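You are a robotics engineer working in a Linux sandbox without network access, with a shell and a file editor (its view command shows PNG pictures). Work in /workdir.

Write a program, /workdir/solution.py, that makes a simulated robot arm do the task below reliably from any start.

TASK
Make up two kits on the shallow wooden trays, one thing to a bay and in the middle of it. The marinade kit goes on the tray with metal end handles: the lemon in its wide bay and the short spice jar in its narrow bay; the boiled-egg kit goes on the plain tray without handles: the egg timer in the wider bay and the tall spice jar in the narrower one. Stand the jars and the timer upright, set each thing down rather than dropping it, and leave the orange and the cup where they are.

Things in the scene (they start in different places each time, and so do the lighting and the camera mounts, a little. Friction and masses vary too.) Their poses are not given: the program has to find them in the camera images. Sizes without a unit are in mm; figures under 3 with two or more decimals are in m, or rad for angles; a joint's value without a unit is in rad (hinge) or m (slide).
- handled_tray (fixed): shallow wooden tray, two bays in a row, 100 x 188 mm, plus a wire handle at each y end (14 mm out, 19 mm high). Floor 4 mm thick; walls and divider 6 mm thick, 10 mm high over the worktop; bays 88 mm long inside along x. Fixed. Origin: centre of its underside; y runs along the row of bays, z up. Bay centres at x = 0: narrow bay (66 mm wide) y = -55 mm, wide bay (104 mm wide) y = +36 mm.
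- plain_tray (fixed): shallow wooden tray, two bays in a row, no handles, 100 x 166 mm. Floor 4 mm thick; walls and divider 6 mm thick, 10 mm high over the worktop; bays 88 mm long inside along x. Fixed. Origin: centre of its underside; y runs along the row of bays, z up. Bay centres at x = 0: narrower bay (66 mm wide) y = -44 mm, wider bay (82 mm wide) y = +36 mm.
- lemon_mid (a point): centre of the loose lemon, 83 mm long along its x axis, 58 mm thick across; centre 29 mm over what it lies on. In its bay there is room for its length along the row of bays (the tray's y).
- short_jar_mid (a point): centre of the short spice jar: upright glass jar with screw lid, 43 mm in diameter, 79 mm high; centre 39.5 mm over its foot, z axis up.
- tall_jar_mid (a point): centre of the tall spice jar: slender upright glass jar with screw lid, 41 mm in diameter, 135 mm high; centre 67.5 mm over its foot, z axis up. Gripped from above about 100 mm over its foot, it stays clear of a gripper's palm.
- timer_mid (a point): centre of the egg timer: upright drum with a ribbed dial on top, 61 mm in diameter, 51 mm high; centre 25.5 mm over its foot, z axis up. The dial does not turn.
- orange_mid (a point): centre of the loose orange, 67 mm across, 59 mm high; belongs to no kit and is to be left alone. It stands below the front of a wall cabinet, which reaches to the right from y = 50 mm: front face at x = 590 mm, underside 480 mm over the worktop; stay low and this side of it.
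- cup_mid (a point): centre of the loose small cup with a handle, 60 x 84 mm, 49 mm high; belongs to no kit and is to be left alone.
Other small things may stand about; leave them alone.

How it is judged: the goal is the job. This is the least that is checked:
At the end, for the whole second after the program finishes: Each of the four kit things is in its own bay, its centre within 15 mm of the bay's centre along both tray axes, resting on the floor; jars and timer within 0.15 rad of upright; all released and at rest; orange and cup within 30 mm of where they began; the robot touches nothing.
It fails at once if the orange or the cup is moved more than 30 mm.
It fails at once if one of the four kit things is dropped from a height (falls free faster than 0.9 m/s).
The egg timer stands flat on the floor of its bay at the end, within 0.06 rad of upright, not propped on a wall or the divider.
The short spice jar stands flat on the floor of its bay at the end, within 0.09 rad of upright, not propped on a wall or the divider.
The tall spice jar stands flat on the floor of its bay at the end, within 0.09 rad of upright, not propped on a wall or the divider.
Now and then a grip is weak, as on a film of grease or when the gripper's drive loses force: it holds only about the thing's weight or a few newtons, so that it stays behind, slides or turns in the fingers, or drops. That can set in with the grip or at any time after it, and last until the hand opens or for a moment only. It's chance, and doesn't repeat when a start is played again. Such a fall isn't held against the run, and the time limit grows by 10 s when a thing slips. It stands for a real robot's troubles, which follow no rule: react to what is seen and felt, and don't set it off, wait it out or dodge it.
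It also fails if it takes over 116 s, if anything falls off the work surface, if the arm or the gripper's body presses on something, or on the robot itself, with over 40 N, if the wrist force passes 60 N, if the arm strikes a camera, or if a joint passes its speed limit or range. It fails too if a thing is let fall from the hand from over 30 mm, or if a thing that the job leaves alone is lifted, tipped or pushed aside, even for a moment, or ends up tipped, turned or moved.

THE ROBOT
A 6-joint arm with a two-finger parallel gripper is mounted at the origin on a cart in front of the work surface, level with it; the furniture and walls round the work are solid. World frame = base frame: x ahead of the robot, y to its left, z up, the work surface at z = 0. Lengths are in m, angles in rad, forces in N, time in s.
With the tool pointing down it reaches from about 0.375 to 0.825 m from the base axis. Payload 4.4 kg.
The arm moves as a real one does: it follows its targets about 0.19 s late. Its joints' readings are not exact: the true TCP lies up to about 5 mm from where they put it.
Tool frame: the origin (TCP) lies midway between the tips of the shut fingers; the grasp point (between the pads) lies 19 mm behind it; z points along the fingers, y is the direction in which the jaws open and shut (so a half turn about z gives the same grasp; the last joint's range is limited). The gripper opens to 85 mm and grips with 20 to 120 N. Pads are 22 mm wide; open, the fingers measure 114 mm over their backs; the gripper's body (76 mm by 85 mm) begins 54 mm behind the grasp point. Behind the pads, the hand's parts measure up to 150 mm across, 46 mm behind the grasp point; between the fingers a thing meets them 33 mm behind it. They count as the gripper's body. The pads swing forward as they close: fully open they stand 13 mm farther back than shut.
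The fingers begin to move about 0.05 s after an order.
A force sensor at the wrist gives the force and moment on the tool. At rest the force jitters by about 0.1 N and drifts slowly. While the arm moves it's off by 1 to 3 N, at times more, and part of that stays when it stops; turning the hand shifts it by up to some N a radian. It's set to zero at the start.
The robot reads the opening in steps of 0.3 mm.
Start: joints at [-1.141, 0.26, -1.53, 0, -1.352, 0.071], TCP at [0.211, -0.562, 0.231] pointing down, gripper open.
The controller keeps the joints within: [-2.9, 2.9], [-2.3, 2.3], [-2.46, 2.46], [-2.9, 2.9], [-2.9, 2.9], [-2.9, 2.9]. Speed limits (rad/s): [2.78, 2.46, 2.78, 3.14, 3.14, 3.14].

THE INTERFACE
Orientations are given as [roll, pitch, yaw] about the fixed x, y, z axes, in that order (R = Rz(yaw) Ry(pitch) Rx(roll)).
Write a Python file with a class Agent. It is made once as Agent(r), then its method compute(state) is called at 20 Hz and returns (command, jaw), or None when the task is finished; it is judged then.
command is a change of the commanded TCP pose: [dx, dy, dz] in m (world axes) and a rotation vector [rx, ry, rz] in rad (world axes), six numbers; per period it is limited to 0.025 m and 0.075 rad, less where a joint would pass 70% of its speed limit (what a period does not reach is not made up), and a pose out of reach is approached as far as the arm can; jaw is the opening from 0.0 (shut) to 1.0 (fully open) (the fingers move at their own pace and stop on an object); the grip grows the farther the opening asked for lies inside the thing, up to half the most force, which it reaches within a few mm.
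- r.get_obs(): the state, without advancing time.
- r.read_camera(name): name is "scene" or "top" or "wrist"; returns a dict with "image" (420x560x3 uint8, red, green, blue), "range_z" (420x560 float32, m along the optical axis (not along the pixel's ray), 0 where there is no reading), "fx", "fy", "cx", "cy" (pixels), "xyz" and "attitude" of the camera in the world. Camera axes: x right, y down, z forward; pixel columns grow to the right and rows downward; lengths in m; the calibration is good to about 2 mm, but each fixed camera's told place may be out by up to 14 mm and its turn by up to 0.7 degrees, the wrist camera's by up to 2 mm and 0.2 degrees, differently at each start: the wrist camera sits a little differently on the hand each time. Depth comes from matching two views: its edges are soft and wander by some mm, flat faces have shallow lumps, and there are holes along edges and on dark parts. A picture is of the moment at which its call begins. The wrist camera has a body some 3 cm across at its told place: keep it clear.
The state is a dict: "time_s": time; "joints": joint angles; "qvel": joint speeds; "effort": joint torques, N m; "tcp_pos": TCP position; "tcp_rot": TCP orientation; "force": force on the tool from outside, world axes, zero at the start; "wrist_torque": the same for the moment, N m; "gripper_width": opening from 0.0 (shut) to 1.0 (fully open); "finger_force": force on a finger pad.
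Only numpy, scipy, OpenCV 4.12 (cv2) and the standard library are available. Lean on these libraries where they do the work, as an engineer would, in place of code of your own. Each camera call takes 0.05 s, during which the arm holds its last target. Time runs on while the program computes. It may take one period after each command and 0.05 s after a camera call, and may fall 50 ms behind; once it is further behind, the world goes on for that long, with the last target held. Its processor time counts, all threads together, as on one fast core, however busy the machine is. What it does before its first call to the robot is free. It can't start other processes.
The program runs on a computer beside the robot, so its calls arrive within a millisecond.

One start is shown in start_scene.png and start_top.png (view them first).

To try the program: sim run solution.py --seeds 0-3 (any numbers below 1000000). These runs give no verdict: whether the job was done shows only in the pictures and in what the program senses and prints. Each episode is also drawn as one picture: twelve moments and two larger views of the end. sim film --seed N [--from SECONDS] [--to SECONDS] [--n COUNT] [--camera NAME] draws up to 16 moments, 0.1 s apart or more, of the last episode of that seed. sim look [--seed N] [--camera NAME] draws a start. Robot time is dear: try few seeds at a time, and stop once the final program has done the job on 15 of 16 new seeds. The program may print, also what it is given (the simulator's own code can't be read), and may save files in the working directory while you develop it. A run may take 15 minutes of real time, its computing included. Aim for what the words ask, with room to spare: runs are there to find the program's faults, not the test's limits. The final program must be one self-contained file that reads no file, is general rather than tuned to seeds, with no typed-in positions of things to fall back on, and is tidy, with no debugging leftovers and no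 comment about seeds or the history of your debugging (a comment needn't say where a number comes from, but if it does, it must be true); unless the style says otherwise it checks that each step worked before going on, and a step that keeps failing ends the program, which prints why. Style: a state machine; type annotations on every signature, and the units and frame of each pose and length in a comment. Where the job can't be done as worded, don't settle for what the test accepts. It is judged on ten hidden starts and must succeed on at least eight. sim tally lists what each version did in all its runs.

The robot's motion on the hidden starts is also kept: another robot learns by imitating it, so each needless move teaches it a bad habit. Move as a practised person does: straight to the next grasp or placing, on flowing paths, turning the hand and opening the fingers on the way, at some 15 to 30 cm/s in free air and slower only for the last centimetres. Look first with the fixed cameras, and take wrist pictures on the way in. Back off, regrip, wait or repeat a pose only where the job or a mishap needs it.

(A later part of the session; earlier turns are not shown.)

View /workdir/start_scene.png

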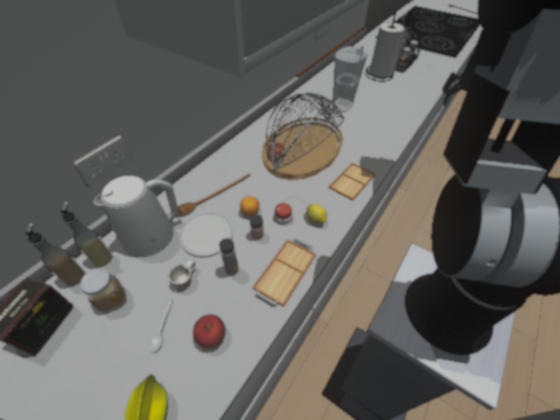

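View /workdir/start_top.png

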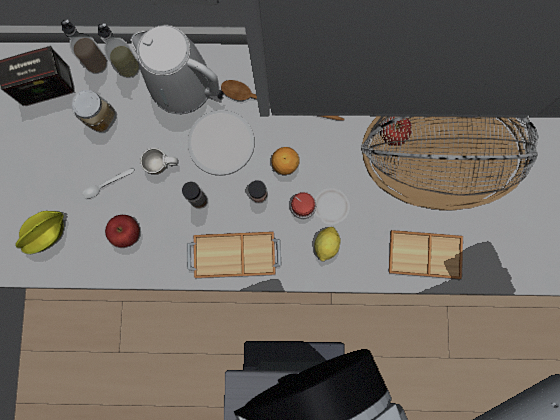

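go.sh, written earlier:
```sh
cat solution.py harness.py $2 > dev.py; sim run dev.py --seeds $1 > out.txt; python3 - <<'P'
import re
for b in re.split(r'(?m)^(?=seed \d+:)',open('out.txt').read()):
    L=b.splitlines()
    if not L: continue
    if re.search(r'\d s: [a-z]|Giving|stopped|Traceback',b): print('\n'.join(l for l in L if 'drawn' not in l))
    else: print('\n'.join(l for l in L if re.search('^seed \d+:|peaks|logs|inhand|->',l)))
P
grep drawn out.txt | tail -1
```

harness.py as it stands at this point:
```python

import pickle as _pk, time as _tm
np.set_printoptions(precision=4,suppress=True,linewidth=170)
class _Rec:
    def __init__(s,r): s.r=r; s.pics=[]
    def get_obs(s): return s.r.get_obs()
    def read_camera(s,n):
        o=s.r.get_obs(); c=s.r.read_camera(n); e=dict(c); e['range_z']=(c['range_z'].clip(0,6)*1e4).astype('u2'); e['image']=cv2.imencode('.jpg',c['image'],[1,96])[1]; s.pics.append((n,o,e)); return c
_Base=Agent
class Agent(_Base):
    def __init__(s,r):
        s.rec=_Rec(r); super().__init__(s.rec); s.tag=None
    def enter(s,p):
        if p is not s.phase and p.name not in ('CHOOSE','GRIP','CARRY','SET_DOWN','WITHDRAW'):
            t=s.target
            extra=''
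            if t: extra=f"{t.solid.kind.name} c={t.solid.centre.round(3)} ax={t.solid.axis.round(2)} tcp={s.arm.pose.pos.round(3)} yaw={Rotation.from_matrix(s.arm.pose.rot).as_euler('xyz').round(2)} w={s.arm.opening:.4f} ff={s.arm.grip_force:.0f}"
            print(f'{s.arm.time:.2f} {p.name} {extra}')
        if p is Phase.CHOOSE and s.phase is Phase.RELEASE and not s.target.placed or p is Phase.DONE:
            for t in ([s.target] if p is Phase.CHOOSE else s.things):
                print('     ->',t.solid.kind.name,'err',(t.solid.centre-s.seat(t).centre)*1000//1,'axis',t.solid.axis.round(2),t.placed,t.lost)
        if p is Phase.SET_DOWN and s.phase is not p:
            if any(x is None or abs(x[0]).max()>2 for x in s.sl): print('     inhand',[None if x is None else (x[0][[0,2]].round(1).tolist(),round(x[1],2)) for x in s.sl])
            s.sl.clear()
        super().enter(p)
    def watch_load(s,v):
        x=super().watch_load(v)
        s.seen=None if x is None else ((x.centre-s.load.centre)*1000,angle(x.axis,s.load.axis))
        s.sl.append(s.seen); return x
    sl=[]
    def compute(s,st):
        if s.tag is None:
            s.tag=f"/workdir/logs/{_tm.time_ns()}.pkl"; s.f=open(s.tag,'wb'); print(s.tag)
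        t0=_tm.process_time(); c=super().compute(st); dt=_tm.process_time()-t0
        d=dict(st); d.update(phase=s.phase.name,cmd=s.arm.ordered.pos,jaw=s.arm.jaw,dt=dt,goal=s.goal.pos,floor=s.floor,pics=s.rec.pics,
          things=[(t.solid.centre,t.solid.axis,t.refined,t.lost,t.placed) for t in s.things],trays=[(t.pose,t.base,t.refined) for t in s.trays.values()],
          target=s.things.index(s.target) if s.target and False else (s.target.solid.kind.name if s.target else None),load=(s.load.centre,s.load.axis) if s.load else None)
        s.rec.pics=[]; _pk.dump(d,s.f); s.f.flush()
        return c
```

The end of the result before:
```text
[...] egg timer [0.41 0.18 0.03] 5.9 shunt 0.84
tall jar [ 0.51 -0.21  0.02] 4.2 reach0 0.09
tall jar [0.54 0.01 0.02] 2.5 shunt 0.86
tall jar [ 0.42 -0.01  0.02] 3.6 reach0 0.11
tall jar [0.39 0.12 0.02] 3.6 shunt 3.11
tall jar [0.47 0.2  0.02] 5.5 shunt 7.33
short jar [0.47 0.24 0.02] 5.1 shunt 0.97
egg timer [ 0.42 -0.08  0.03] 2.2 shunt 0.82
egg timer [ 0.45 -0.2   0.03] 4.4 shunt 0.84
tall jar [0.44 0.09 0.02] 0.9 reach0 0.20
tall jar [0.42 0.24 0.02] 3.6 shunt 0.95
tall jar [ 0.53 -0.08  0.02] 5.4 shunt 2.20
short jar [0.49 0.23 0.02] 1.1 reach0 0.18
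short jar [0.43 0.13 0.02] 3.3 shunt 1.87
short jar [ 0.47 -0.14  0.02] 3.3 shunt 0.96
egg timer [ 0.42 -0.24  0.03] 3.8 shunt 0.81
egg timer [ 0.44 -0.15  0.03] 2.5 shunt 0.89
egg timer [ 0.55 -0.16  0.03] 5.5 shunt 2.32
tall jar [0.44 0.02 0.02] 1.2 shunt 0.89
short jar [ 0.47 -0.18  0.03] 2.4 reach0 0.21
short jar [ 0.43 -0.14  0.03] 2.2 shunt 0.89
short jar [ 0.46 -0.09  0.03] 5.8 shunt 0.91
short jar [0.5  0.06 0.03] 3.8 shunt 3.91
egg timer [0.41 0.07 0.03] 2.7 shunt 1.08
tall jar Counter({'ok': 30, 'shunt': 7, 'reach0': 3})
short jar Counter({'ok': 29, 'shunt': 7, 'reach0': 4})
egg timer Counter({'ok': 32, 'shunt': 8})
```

```bash
cd /workdir; cat > top.py <<'E'

_B2=Agent
class Agent(_B2):
    rng=None; tip=False
    def carry(s):
        if s.rng is None: s.rng=np.random.default_rng(int(abs(s.things[0].solid.centre[0])*1e6)); s.done=set()
        k=s.load.kind
        if k.stands and k.name not in s.done:
            s.done.add(k.name); h=s.arm.ordered; sp=s.space(s.target)
            for _ in range(60):
                th={'tall jar':.45,'short jar':.7,'egg timer':1.05}[k.name]*s.rng.choice([-1,1])
                rot=spins(np.array([s.rng.uniform(-1.5,1.5)]))[0]@spins(np.array([th]),h.rot[:,1])[0]@h.rot
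                ax=rot@s.load.axis; c=np.array([s.rng.uniform(.44,.53),s.rng.uniform(-.2,.2),s.floor+half_height(k,ax[2])+.002])
                fall=c+np.outer([0,.5,1.0],unit(ax*[1,1,0])*k.length)
                if min(o.distance(fall).min() for o in [s.clutter]+sp.solids)<.05 or fall[:,0].min()<.38 or min(t.rim_distance(c*[1,1,0]) for t in s.trays.values())<.035: continue
                g=Pose(c-rot@s.load.centre,rot)
                if sp.crowding(g,k.opening)>.2: continue
                p=plan_first(replace(sp,load=s.load),h,[(g,Leg(UP,.02,.05))],s.arm.departure(Leg(UP,.004,.1)),(.04,.04))
                if p: s.arm.move,s.goal=p; s.tip=True; print('   TIP',k.name,c,ax); break
        if s.tip:
            if s.arm.move.overdue>.5:
                s.tip=False; s.target.solid=s.load.to_world(s.arm.pose); return s.begin_release()
            return Phase.CARRY
        return super().carry()
E
sed -i "s/^        if p is Phase.SET_DOWN and s.phase is not p:/        if False:/" harness.py; rm logs/*; sed -i 's/|Giving|/|Giving|TIP|/' go.sh; sh go.sh 30-33 top.py 2>/dev/null
```

```text
seed 30: stopped at 53.85 s: the program stopped with an error, or used up its computing time (53.85 s, 1.8 s of it while the program computed)
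  peaks (forces smoothed over 0.04 s; joint_speed as a share of its limit): {'wrist_N': 27.64, 'joint_speed': 0.53}
  printed:
    Traceback (most recent call last):
      File "/workdir/dev.py", line 1510, in compute
        s.rec.pics=[]; _pk.dump(d,s.f); s.f.flush()
                       ~~~~~~~~^^^^^^^
    OSError: [Errno 27] File too large
    /workdir/logs/1799223355139531840.pkl
    0.00 REACH short jar c=[ 0.43  -0.073  0.04 ] ax=[0. 0. 1.] tcp=[ 0.211 -0.561  0.231] yaw=[ 3.14  0.   -1.21] w=0.0851 ff=0
    3.70 LIFT short jar c=[ 0.433 -0.072  0.041] ax=[0. 0. 1.] tcp=[ 0.434 -0.073  0.037] yaw=[-3.14 -0.   -1.57] w=0.0424 ff=13
       TIP short jar [ 0.4795 -0.0921  0.0477] [ 0.2003 -0.6133  0.764 ]
    6.65 RELEASE short jar c=[ 0.48  -0.092  0.048] ax=[ 0.2  -0.61  0.76] tcp=[ 0.479 -0.09   0.045] yaw=[ 3.14  0.7  -1.26] w=0.0418 ff=61
         -> short jar err [  66. -175.    4.] axis [ 0.2  -0.61  0.76] False True
    6.90 SEARCH short jar c=[ 0.48  -0.092  0.048] ax=[ 0.2  -0.61  0.76] tcp=[ 0.479 -0.09   0.045] yaw=[ 3.14  0.7  -1.26] w=0.0690 ff=0
    7.55 REACH tall jar c=[ 0.522 -0.027  0.068] ax=[0. 0. 1.] tcp=[ 0.479 -0.09   0.045] yaw=[-3.14  0.7  -1.26] w=0.0741 ff=0
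    10.36 LIFT tall jar c=[ 0.527 -0.022  0.069] ax=[0. 0. 1.] tcp=[ 0.528 -0.022  0.094] yaw=[-3.14 -0.   -1.05] w=0.0406 ff=13
       TIP tall jar [ 0.4634 -0.0158  0.0741] [0.0406 0.4309 0.9015]
    13.01 RELEASE tall jar c=[ 0.463 -0.016  0.075] ax=[0.04 0.43 0.9 ] tcp=[ 0.464 -0.006  0.097] yaw=[ 3.14 -0.45 -1.66] w=0.0397 ff=60
         -> tall jar err [ 38. 296.  -1.] axis [0.04 0.43 0.9 ] False True
    13.26 SEARCH tall jar c=[ 0.463 -0.016  0.075] ax=[0.04 0.43 0.9 ] tcp=[ 0.464 -0.006  0.097] yaw=[ 3.14 -0.45 -1.66] w=0.0672 ff=0
    13.91 REACH tall jar c=[0.479 0.006 0.022] ax=[-0.19 -0.98  0.  ] tcp=[ 0.465 -0.006  0.098] yaw=[-3.14 -0.45 -1.66] w=0.0720 ff=0
    16.69 LIFT tall jar c=[0.48  0.009 0.023] ax=[-0.19 -0.98  0.01] tcp=[ 0.472 -0.03   0.016] yaw=[ 3.14  0.56 -1.76] w=0.0403 ff=7
    17.1 s: the grip on the tall jar does not hold.
    18.24 RELEASE tall jar c=[0.485 0.034 0.019] ax=[-0.19 -0.98  0.  ] tcp=[ 0.473 -0.029  0.015] yaw=[ 3.14  0.57 -1.77] w=0.0397 ff=20
         -> tall jar err [ 57. 347. -52.] axis [-0.19 -0.98  0.01] False False
    18.49 REACH tall jar c=[0.482 0.035 0.023] ax=[-0.19 -0.98  0.01] tcp=[ 0.472 -0.028  0.013] yaw=[ 3.13  0.57 -1.77] w=0.0675 ff=0
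    20.19 LIFT tall jar c=[0.483 0.035 0.023] ax=[-0.2  -0.98  0.01] tcp=[ 0.475 -0.004  0.014] yaw=[-3.14  0.36 -1.77] w=0.0403 ff=10
    23.49 RELEASE tall jar c=[ 0.428 -0.31   0.072] ax=[-0.  0.  1.] tcp=[ 0.423 -0.318  0.111] yaw=[-3.14 -1.2  -2.04] w=0.0400 ff=18
    23.74 REACH short jar c=[ 0.488 -0.122  0.024] ax=[ 0.31 -0.95 -0.  ] tcp=[ 0.424 -0.318  0.11 ] yaw=[-3.14 -1.2  -2.04] w=0.0678 ff=0
    27.11 LIFT short jar c=[ 0.488 -0.122  0.024] ax=[ 0.31 -0.95 -0.  ] tcp=[ 0.491 -0.134  0.013] yaw=[ 3.14  0.37 -1.26] w=0.0424 ff=10
    30.66 RELEASE short jar c=[0.417 0.083 0.043] ax=[0.   0.01 1.  ] tcp=[0.418 0.073 0.055] yaw=[ 3.14 -1.21 -1.52] w=0.0421 ff=17
    30.91 REACH lemon c=[0.554 0.094 0.028] ax=[ 1.   -0.05  0.  ] tcp=[0.418 0.073 0.054] yaw=[ 3.14 -1.21 -1.52] w=0.0696 ff=0
    34.52 LIFT lemon c=[0.554 0.098 0.032] ax=[0.88 0.48 0.  ] tcp=[0.556 0.098 0.014] yaw=[ 3.14  0.12 -2.64] w=0.0561 ff=9
    37.02 RELEASE lemon c=[0.416 0.177 0.035] ax=[-0.02  1.   -0.  ] tcp=[0.416 0.178 0.018] yaw=[ 3.14  0.11 -1.55] w=0.0558 ff=16
    37.27 REACH egg timer c=[0.553 0.212 0.025] ax=[0. 0. 1.] tcp=[0.416 0.179 0.018] yaw=[-3.14  0.12 -1.55] w=0.0818 ff=0
    39.77 LIFT egg timer c=[0.553 0.209 0.026] ax=[0. 0. 1.] tcp=[0.554 0.209 0.011] yaw=[-3.14 -0.   -1.05] w=0.0573 ff=10
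       TIP egg timer [ 0.5166 -0.0623  0.043 ] [-0.0175 -0.8678  0.4965]
    42.97 RELEASE egg timer c=[ 0.517 -0.062  0.044] ax=[-0.02 -0.87  0.5 ] tcp=[ 0.517 -0.049  0.036] yaw=[ 3.14  1.05 -1.59] w=0.0552 ff=63
         -> egg timer err [ 81. 146.  -2.] axis [ 0.81 -0.28  0.51] False False
    43.22 REACH egg timer c=[ 0.518 -0.084  0.03 ] ax=[ 0.81 -0.28  0.51] tcp=[ 0.517 -0.05   0.036] yaw=[-3.14  1.05 -1.59] w=0.0815 ff=0
    46.77 LIFT egg timer c=[ 0.511 -0.084  0.032] ax=[ 0.82 -0.13  0.56] tcp=[ 0.525 -0.088  0.023] yaw=[ 3.07 -0.03 -0.21] w=0.0555 ff=5
    48.7 s: the egg timer has moved in the fingers.
    49.88 RELEASE egg timer c=[ 0.437 -0.231  0.033] ax=[-0.    0.01  1.  ] tcp=[ 0.435 -0.24   0.042] yaw=[-3.14 -1.01 -1.56] w=0.0505 ff=9
         -> egg timer err [ 0. -1.  2.] axis [-0.    0.01  1.  ] False True
    50.17 SEARCH egg timer c=[ 0.437 -0.231  0.033] ax=[-0.    0.01  1.  ] tcp=[ 0.436 -0.24   0.042] yaw=[ 3.14 -1.01 -1.55] w=0.0836 ff=0
    50.77 REACH egg timer c=[ 0.429 -0.223  0.032] ax=[-0.96  0.01 -0.29] tcp=[ 0.437 -0.239  0.045] yaw=[-3.13 -1.   -1.56] w=0.0851 ff=0
seed 31: stopped at 47.68 s: the program stopped with an error, or used up its computing time (47.68 s, 1.23 s of it while the program computed)
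  peaks (forces smoothed over 0.04 s; joint_speed as a share of its limit): {'wrist_N': 22.14, 'joint_speed': 0.56}
  printed:
    Traceback (most recent call last):
      File "/workdir/dev.py", line 1510, in compute
        s.rec.pics=[]; _pk.dump(d,s.f); s.f.flush()
                       ~~~~~~~~^^^^^^^
    OSError: [Errno 27] File too large
    /workdir/logs/1799223355147864472.pkl
    0.00 REACH egg timer c=[ 0.433 -0.064  0.025] ax=[0. 0. 1.] tcp=[ 0.211 -0.561  0.231] yaw=[-3.14  0.   -1.21] w=0.0851 ff=0
    4.04 LIFT egg timer c=[ 0.425 -0.067  0.026] ax=[0. 0. 1.] tcp=[ 0.425 -0.067  0.012] yaw=[-3.14 -0.   -0.79] w=0.0579 ff=8
       TIP egg timer [ 0.4755 -0.1328  0.0433] [-0.8141 -0.298   0.4985]
    8.24 RELEASE egg timer c=[ 0.475 -0.133  0.043] ax=[-0.81 -0.3   0.5 ] tcp=[ 0.487 -0.129  0.037] yaw=[-3.14 -1.05  0.35] w=0.0549 ff=64
         -> egg timer err [  49. -295.   14.] axis [-0.81 -0.3   0.5 ] False True
    8.49 SEARCH egg timer c=[ 0.475 -0.133  0.043] ax=[-0.81 -0.3   0.5 ] tcp=[ 0.487 -0.129  0.037] yaw=[ 3.14 -1.05  0.35] w=0.0812 ff=0
    9.09 REACH tall jar c=[ 0.521 -0.027  0.068] ax=[0. 0. 1.] tcp=[ 0.488 -0.13   0.039] yaw=[ 3.14 -1.05  0.35] w=0.0851 ff=0
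    12.05 LIFT tall jar c=[ 0.524 -0.025  0.07 ] ax=[0. 0. 1.] tcp=[ 0.523 -0.025  0.092] yaw=[-3.14  0.    0.79] w=0.0406 ff=13
       TIP tall jar [ 0.5116 -0.186   0.0748] [-0.2275 -0.3715  0.9001]
    14.75 RELEASE tall jar c=[ 0.512 -0.186  0.075] ax=[-0.23 -0.37  0.9 ] tcp=[ 0.506 -0.195  0.095] yaw=[-3.14 -0.45  1.02] w=0.0397 ff=61
         -> tall jar err [  90. -269.    3.] axis [-0.23 -0.37  0.9 ] False True
    15.00 SEARCH tall jar c=[ 0.512 -0.186  0.075] ax=[-0.23 -0.37  0.9 ] tcp=[ 0.506 -0.195  0.095] yaw=[-3.14 -0.45  1.02] w=0.0672 ff=0
    21.56 REACH egg timer c=[ 0.454 -0.138  0.031] ax=[-0.87 -0.48 -0.08] tcp=[ 0.459 -0.261  0.182] yaw=[-3.14 -0.    1.02] w=0.0720 ff=0
    24.79 LIFT egg timer c=[ 0.456 -0.142  0.032] ax=[-0.88 -0.45 -0.11] tcp=[ 0.457 -0.141  0.02 ] yaw=[-3.14 -0.88  0.47] w=0.0567 ff=6
    28.39 RELEASE egg timer c=[0.432 0.164 0.03 ] ax=[0. 0. 1.] tcp=[0.423 0.156 0.031] yaw=[-3.14  0.8   0.73] w=0.0555 ff=19
    28.64 REACH short jar c=[0.545 0.081 0.04 ] ax=[0. 0. 1.] tcp=[0.424 0.157 0.03 ] yaw=[-3.14  0.8   0.73] w=0.0818 ff=0
    31.07 LIFT short jar c=[0.544 0.084 0.042] ax=[0. 0. 1.] tcp=[0.545 0.084 0.038] yaw=[ 3.14 -0.    0.52] w=0.0424 ff=13
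       TIP short jar [ 0.442  -0.1482  0.0491] [-0.2088 -0.6064  0.7672]
    34.38 RELEASE short jar c=[ 0.442 -0.148  0.049] ax=[-0.21 -0.61  0.77] tcp=[ 0.443 -0.145  0.047] yaw=[-3.14 -0.7   1.24] w=0.0418 ff=61
         -> short jar err [ 18. 211.   2.] axis [-0.21 -0.61  0.77] False True
    34.62 SEARCH short jar c=[ 0.442 -0.148  0.049] ax=[-0.21 -0.61  0.77] tcp=[ 0.443 -0.145  0.047] yaw=[-3.14 -0.7   1.24] w=0.0690 ff=0
seed 32: ran (49.36 s, 0.96 s of it while the program computed)
  peaks (forces smoothed over 0.04 s; joint_speed as a share of its limit): {'wrist_N': 23.79, 'joint_speed': 0.55}
  printed:
    /workdir/logs/1799223355148037822.pkl
    0.00 REACH short jar c=[ 0.436 -0.052  0.04 ] ax=[0. 0. 1.] tcp=[ 0.211 -0.561  0.231] yaw=[ 3.14  0.   -1.21] w=0.0851 ff=0
    3.76 LIFT short jar c=[ 0.429 -0.072  0.042] ax=[0. 0. 1.] tcp=[ 0.43  -0.072  0.037] yaw=[-3.14 -0.   -1.05] w=0.0424 ff=13
       TIP short jar [ 0.4431 -0.105   0.0489] [-0.0509 -0.6427  0.7644]
    6.36 RELEASE short jar c=[ 0.443 -0.105  0.049] ax=[-0.05 -0.64  0.76] tcp=[ 0.443 -0.102  0.045] yaw=[ 3.14  0.7  -1.65] w=0.0418 ff=61
         -> short jar err [ 18. 215.   1.] axis [-0.05 -0.64  0.76] False True
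    6.61 SEARCH short jar c=[ 0.443 -0.105  0.049] ax=[-0.05 -0.64  0.76] tcp=[ 0.443 -0.102  0.045] yaw=[ 3.14  0.7  -1.65] w=0.0690 ff=0
    7.86 REACH short jar c=[ 0.439 -0.128  0.035] ax=[-0.11 -0.95  0.29] tcp=[ 0.445 -0.124  0.119] yaw=[ 3.13  0.47 -1.67] w=0.0741 ff=0
    10.08 LIFT short jar c=[ 0.439 -0.128  0.035] ax=[-0.1  -0.95  0.28] tcp=[ 0.437 -0.141  0.025] yaw=[ 3.14  0.48 -1.68] w=0.0424 ff=12
    11.7 s: the short jar has moved in the fingers.
    12.98 RELEASE short jar c=[ 0.427 -0.317  0.045] ax=[-0.  0.  1.] tcp=[ 0.423 -0.327  0.056] yaw=[-3.14 -0.7  -1.94] w=0.0424 ff=19
    13.23 REACH egg timer c=[ 0.542 -0.025  0.025] ax=[0. 0. 1.] tcp=[ 0.423 -0.327  0.054] yaw=[ 3.14 -0.7  -1.94] w=0.0699 ff=0
    16.14 LIFT egg timer c=[ 0.542 -0.024  0.028] ax=[0. 0. 1.] tcp=[ 0.543 -0.024  0.015] yaw=[-3.14  0.   -2.36] w=0.0573 ff=11
       TIP egg timer [ 0.4808 -0.002   0.044 ] [ 0.0418 -0.8659  0.4984]
    19.24 RELEASE egg timer c=[ 0.48  -0.002  0.044] ax=[ 0.04 -0.87  0.5 ] tcp=[0.48  0.01  0.039] yaw=[ 3.14  1.05 -1.53] w=0.0549 ff=63
         -> egg timer err [  66. -182.   11.] axis [ 0.04 -0.87  0.5 ] False True
    19.49 SEARCH egg timer c=[ 0.48  -0.002  0.044] ax=[ 0.04 -0.87  0.5 ] tcp=[0.48  0.01  0.038] yaw=[ 3.14  1.05 -1.53] w=0.0812 ff=0
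    20.44 REACH egg timer c=[ 0.483 -0.02   0.027] ax=[ 0.07 -0.99  0.09] tcp=[0.481 0.009 0.04 ] yaw=[-3.14  1.05 -1.52] w=0.0851 ff=0
    22.68 LIFT egg timer c=[ 0.483 -0.02   0.031] ax=[ 0.07 -1.   -0.03] tcp=[ 0.483 -0.021  0.021] yaw=[-3.14  0.8  -1.5 ] w=0.0561 ff=6
    25.93 RELEASE egg timer c=[0.414 0.179 0.03 ] ax=[-0.  0.  1.] tcp=[0.415 0.17  0.032] yaw=[ 3.14 -0.81 -1.5 ] w=0.0552 ff=18
    26.18 REACH tall jar c=[0.561 0.205 0.068] ax=[0. 0. 1.] tcp=[0.415 0.17  0.03 ] yaw=[ 3.14 -0.81 -1.5 ] w=0.0815 ff=0
    28.73 LIFT tall jar c=[0.562 0.206 0.071] ax=[0. 0. 1.] tcp=[0.563 0.206 0.095] yaw=[-3.14 -0.   -1.83] w=0.0406 ff=13
       TIP tall jar [ 0.4406 -0.0135  0.0752] [-0.1004 -0.4236  0.9003]
    31.58 RELEASE tall jar c=[ 0.441 -0.014  0.076] ax=[-0.1  -0.42  0.9 ] tcp=[ 0.439 -0.023  0.098] yaw=[-3.14  0.45 -1.8 ] w=0.0397 ff=61
         -> tall jar err [  23. -115.    1.] axis [-0.1  -0.42  0.9 ] False True
    31.83 SEARCH tall jar c=[ 0.441 -0.014  0.076] ax=[-0.1  -0.42  0.9 ] tcp=[ 0.439 -0.023  0.098] yaw=[-3.14  0.45 -1.8 ] w=0.0672 ff=0
    33.68 REACH tall jar c=[ 0.427 -0.066  0.024] ax=[-0.25 -0.97 -0.  ] tcp=[ 0.461 -0.017  0.184] yaw=[-3.14  0.   -1.81] w=0.0720 ff=0
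    36.36 LIFT tall jar c=[ 0.426 -0.067  0.023] ax=[-0.25 -0.97 -0.01] tcp=[ 0.418 -0.103  0.019] yaw=[-3.14  0.78 -1.82] w=0.0403 ff=9
    39.41 RELEASE tall jar c=[0.418 0.099 0.074] ax=[0. 0. 1.] tcp=[0.418 0.095 0.112] yaw=[ 3.14 -0.8  -1.56] w=0.0400 ff=18
    39.66 REACH lemon c=[0.538 0.086 0.028] ax=[0.98 0.18 0.  ] tcp=[0.418 0.095 0.111] yaw=[ 3.14 -0.81 -1.56] w=0.0678 ff=0
    43.26 LIFT lemon c=[0.538 0.086 0.033] ax=[1.   0.07 0.  ] tcp=[0.538 0.085 0.017] yaw=[-3.14 -0.    0.07] w=0.0561 ff=10
    46.51 RELEASE lemon c=[ 0.433 -0.227  0.037] ax=[-0.06 -1.    0.  ] tcp=[ 0.433 -0.227  0.021] yaw=[-3.14 -0.   -1.63] w=0.0558 ff=17
    48.01 DONE lemon c=[ 0.431 -0.227  0.037] ax=[-0.05 -1.    0.  ] tcp=[ 0.43  -0.227  0.102] yaw=[ 3.14 -0.   -1.63] w=0.0851 ff=0
         -> lemon err [0. 0. 0.] axis [-0.05 -1.    0.  ] True False
         -> short jar err [ 1.  0. -1.] axis [0. 0. 1.] True False
         -> egg timer err [-1. -5. -3.] axis [0. 0. 1.] True False
         -> tall jar err [-1. -4. -1.] axis [0. 0. 1.] True False
    Both kits are made up after 48.0 s.
seed 33: ran (44.01 s, 1.01 s of it while the program computed)
  peaks (forces smoothed over 0.04 s; joint_speed as a share of its limit): {'wrist_N': 29.99, 'joint_speed': 0.54}
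  printed:
    /workdir/logs/1799223355140539041.pkl
    0.00 REACH tall jar c=[ 0.431 -0.073  0.068] ax=[0. 0. 1.] tcp=[ 0.211 -0.561  0.231] yaw=[ 3.14  0.   -1.21] w=0.0851 ff=0
    3.74 LIFT tall jar c=[ 0.431 -0.076  0.069] ax=[0. 0. 1.] tcp=[ 0.432 -0.076  0.092] yaw=[-3.14 -0.   -1.05] w=0.0406 ff=14
       TIP tall jar [ 0.4482 -0.107   0.0735] [0.0019 0.4344 0.9007]
    6.29 RELEASE tall jar c=[ 0.449 -0.107  0.074] ax=[0.   0.44 0.9 ] tcp=[ 0.449 -0.095  0.099] yaw=[ 3.14 -0.45 -1.57] w=0.0397 ff=61
         -> tall jar err [  25. -211.    2.] axis [0.   0.44 0.9 ] False True
    6.54 SEARCH tall jar c=[ 0.449 -0.107  0.074] ax=[0.   0.44 0.9 ] tcp=[ 0.449 -0.095  0.099] yaw=[ 3.14 -0.45 -1.57] w=0.0672 ff=0
    7.14 REACH egg timer c=[ 0.529 -0.036  0.025] ax=[0. 0. 1.] tcp=[ 0.448 -0.095  0.1  ] yaw=[-3.14 -0.45 -1.57] w=0.0720 ff=0
    9.78 LIFT egg timer c=[ 0.526 -0.036  0.026] ax=[0. 0. 1.] tcp=[ 0.527 -0.036  0.012] yaw=[-3.14  0.   -2.36] w=0.0576 ff=13
    12.33 RELEASE egg timer c=[0.42  0.181 0.03 ] ax=[-0. -0.  1.] tcp=[0.42  0.182 0.016] yaw=[-3.14  0.   -2.1 ] w=0.0573 ff=17
    12.58 REACH short jar c=[0.54  0.227 0.04 ] ax=[0. 0. 1.] tcp=[0.419 0.182 0.014] yaw=[ 3.14  0.   -2.1 ] w=0.0833 ff=0
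    14.83 LIFT short jar c=[0.539 0.229 0.041] ax=[0. 0. 1.] tcp=[0.54  0.229 0.037] yaw=[-3.14  0.   -2.1 ] w=0.0424 ff=13
       TIP short jar [ 0.5219 -0.1681  0.0481] [0.2104 0.6097 0.7642]
    18.18 RELEASE short jar c=[ 0.522 -0.168  0.049] ax=[0.21 0.61 0.76] tcp=[ 0.522 -0.17   0.046] yaw=[-3.14 -0.7  -1.9 ] w=0.0418 ff=61
         -> short jar err [102. 178.   3.] axis [0.21 0.61 0.76] False True
    18.43 SEARCH short jar c=[ 0.522 -0.168  0.049] ax=[0.21 0.61 0.76] tcp=[ 0.522 -0.17   0.046] yaw=[-3.14 -0.7  -1.9 ] w=0.0690 ff=0
    20.23 REACH short jar c=[ 0.531 -0.139  0.024] ax=[ 0.32  0.95 -0.01] tcp=[ 0.481 -0.164  0.159] yaw=[ 3.14 -0.05 -1.9 ] w=0.0741 ff=0
    22.89 LIFT short jar c=[ 0.531 -0.14   0.025] ax=[ 0.33  0.94 -0.  ] tcp=[ 0.534 -0.131  0.018] yaw=[ 3.14 -0.77 -1.91] w=0.0424 ff=10
    25.99 RELEASE short jar c=[ 0.419 -0.343  0.043] ax=[ 0. -0.  1.] tcp=[ 0.423 -0.337  0.052] yaw=[ 3.14  0.8  -2.17] w=0.0421 ff=17
    26.24 REACH tall jar c=[ 0.448 -0.08   0.023] ax=[ 0. -1.  0.] tcp=[ 0.423 -0.338  0.051] yaw=[ 3.14  0.8  -2.17] w=0.0696 ff=0
    26.9 s: a thing is not where it was.
    26.88 SEARCH tall jar c=[ 0.448 -0.08   0.023] ax=[ 0. -1.  0.] tcp=[ 0.422 -0.34   0.064] yaw=[ 3.14  0.8  -2.17] w=0.0741 ff=0
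    28.98 REACH tall jar c=[ 0.447 -0.052  0.022] ax=[-0.    1.   -0.01] tcp=[ 0.449 -0.121  0.179] yaw=[-3.13  0.02 -2.14] w=0.0741 ff=0
    31.56 LIFT tall jar c=[ 0.447 -0.052  0.023] ax=[-0.  1. -0.] tcp=[ 0.447 -0.015  0.018] yaw=[ 3.14 -0.78 -1.57] w=0.0403 ff=10
    34.61 RELEASE tall jar c=[0.42  0.099 0.072] ax=[-0.  0.  1.] tcp=[0.421 0.104 0.108] yaw=[-3.14  0.8  -1.83] w=0.0400 ff=18
    34.86 REACH lemon c=[0.531 0.099 0.028] ax=[ 0.95 -0.3   0.  ] tcp=[0.421 0.105 0.107] yaw=[ 3.14  0.8  -1.83] w=0.0678 ff=0
    38.16 LIFT lemon c=[0.536 0.097 0.032] ax=[ 0.93 -0.37  0.  ] tcp=[0.536 0.097 0.016] yaw=[-3.14 -0.   -0.37] w=0.0561 ff=10
    41.16 RELEASE lemon c=[ 0.428 -0.254  0.036] ax=[-0.08 -1.    0.  ] tcp=[ 0.428 -0.255  0.02 ] yaw=[-3.14 -0.   -1.65] w=0.0558 ff=18
    42.66 DONE lemon c=[ 0.427 -0.254  0.036] ax=[-0.1  -0.99  0.  ] tcp=[ 0.427 -0.255  0.1  ] yaw=[ 3.14 -0.   -1.65] w=0.0851 ff=0
         -> lemon err [-1. -1.  1.] axis [-0.1  -0.99  0.  ] True False
         -> short jar err [ 0.  0. -1.] axis [0. 0. 1.] True False
         -> egg timer err [ 2.  0. -2.] axis [0. 0. 1.] True False
         -> tall jar err [ 1. -1. -1.] axis [0. 0. 1.] True False
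    Both kits are made up after 42.7 s.
4 run
seed 33 drawn, picture: /workdir/pics/film_43_33.png
```

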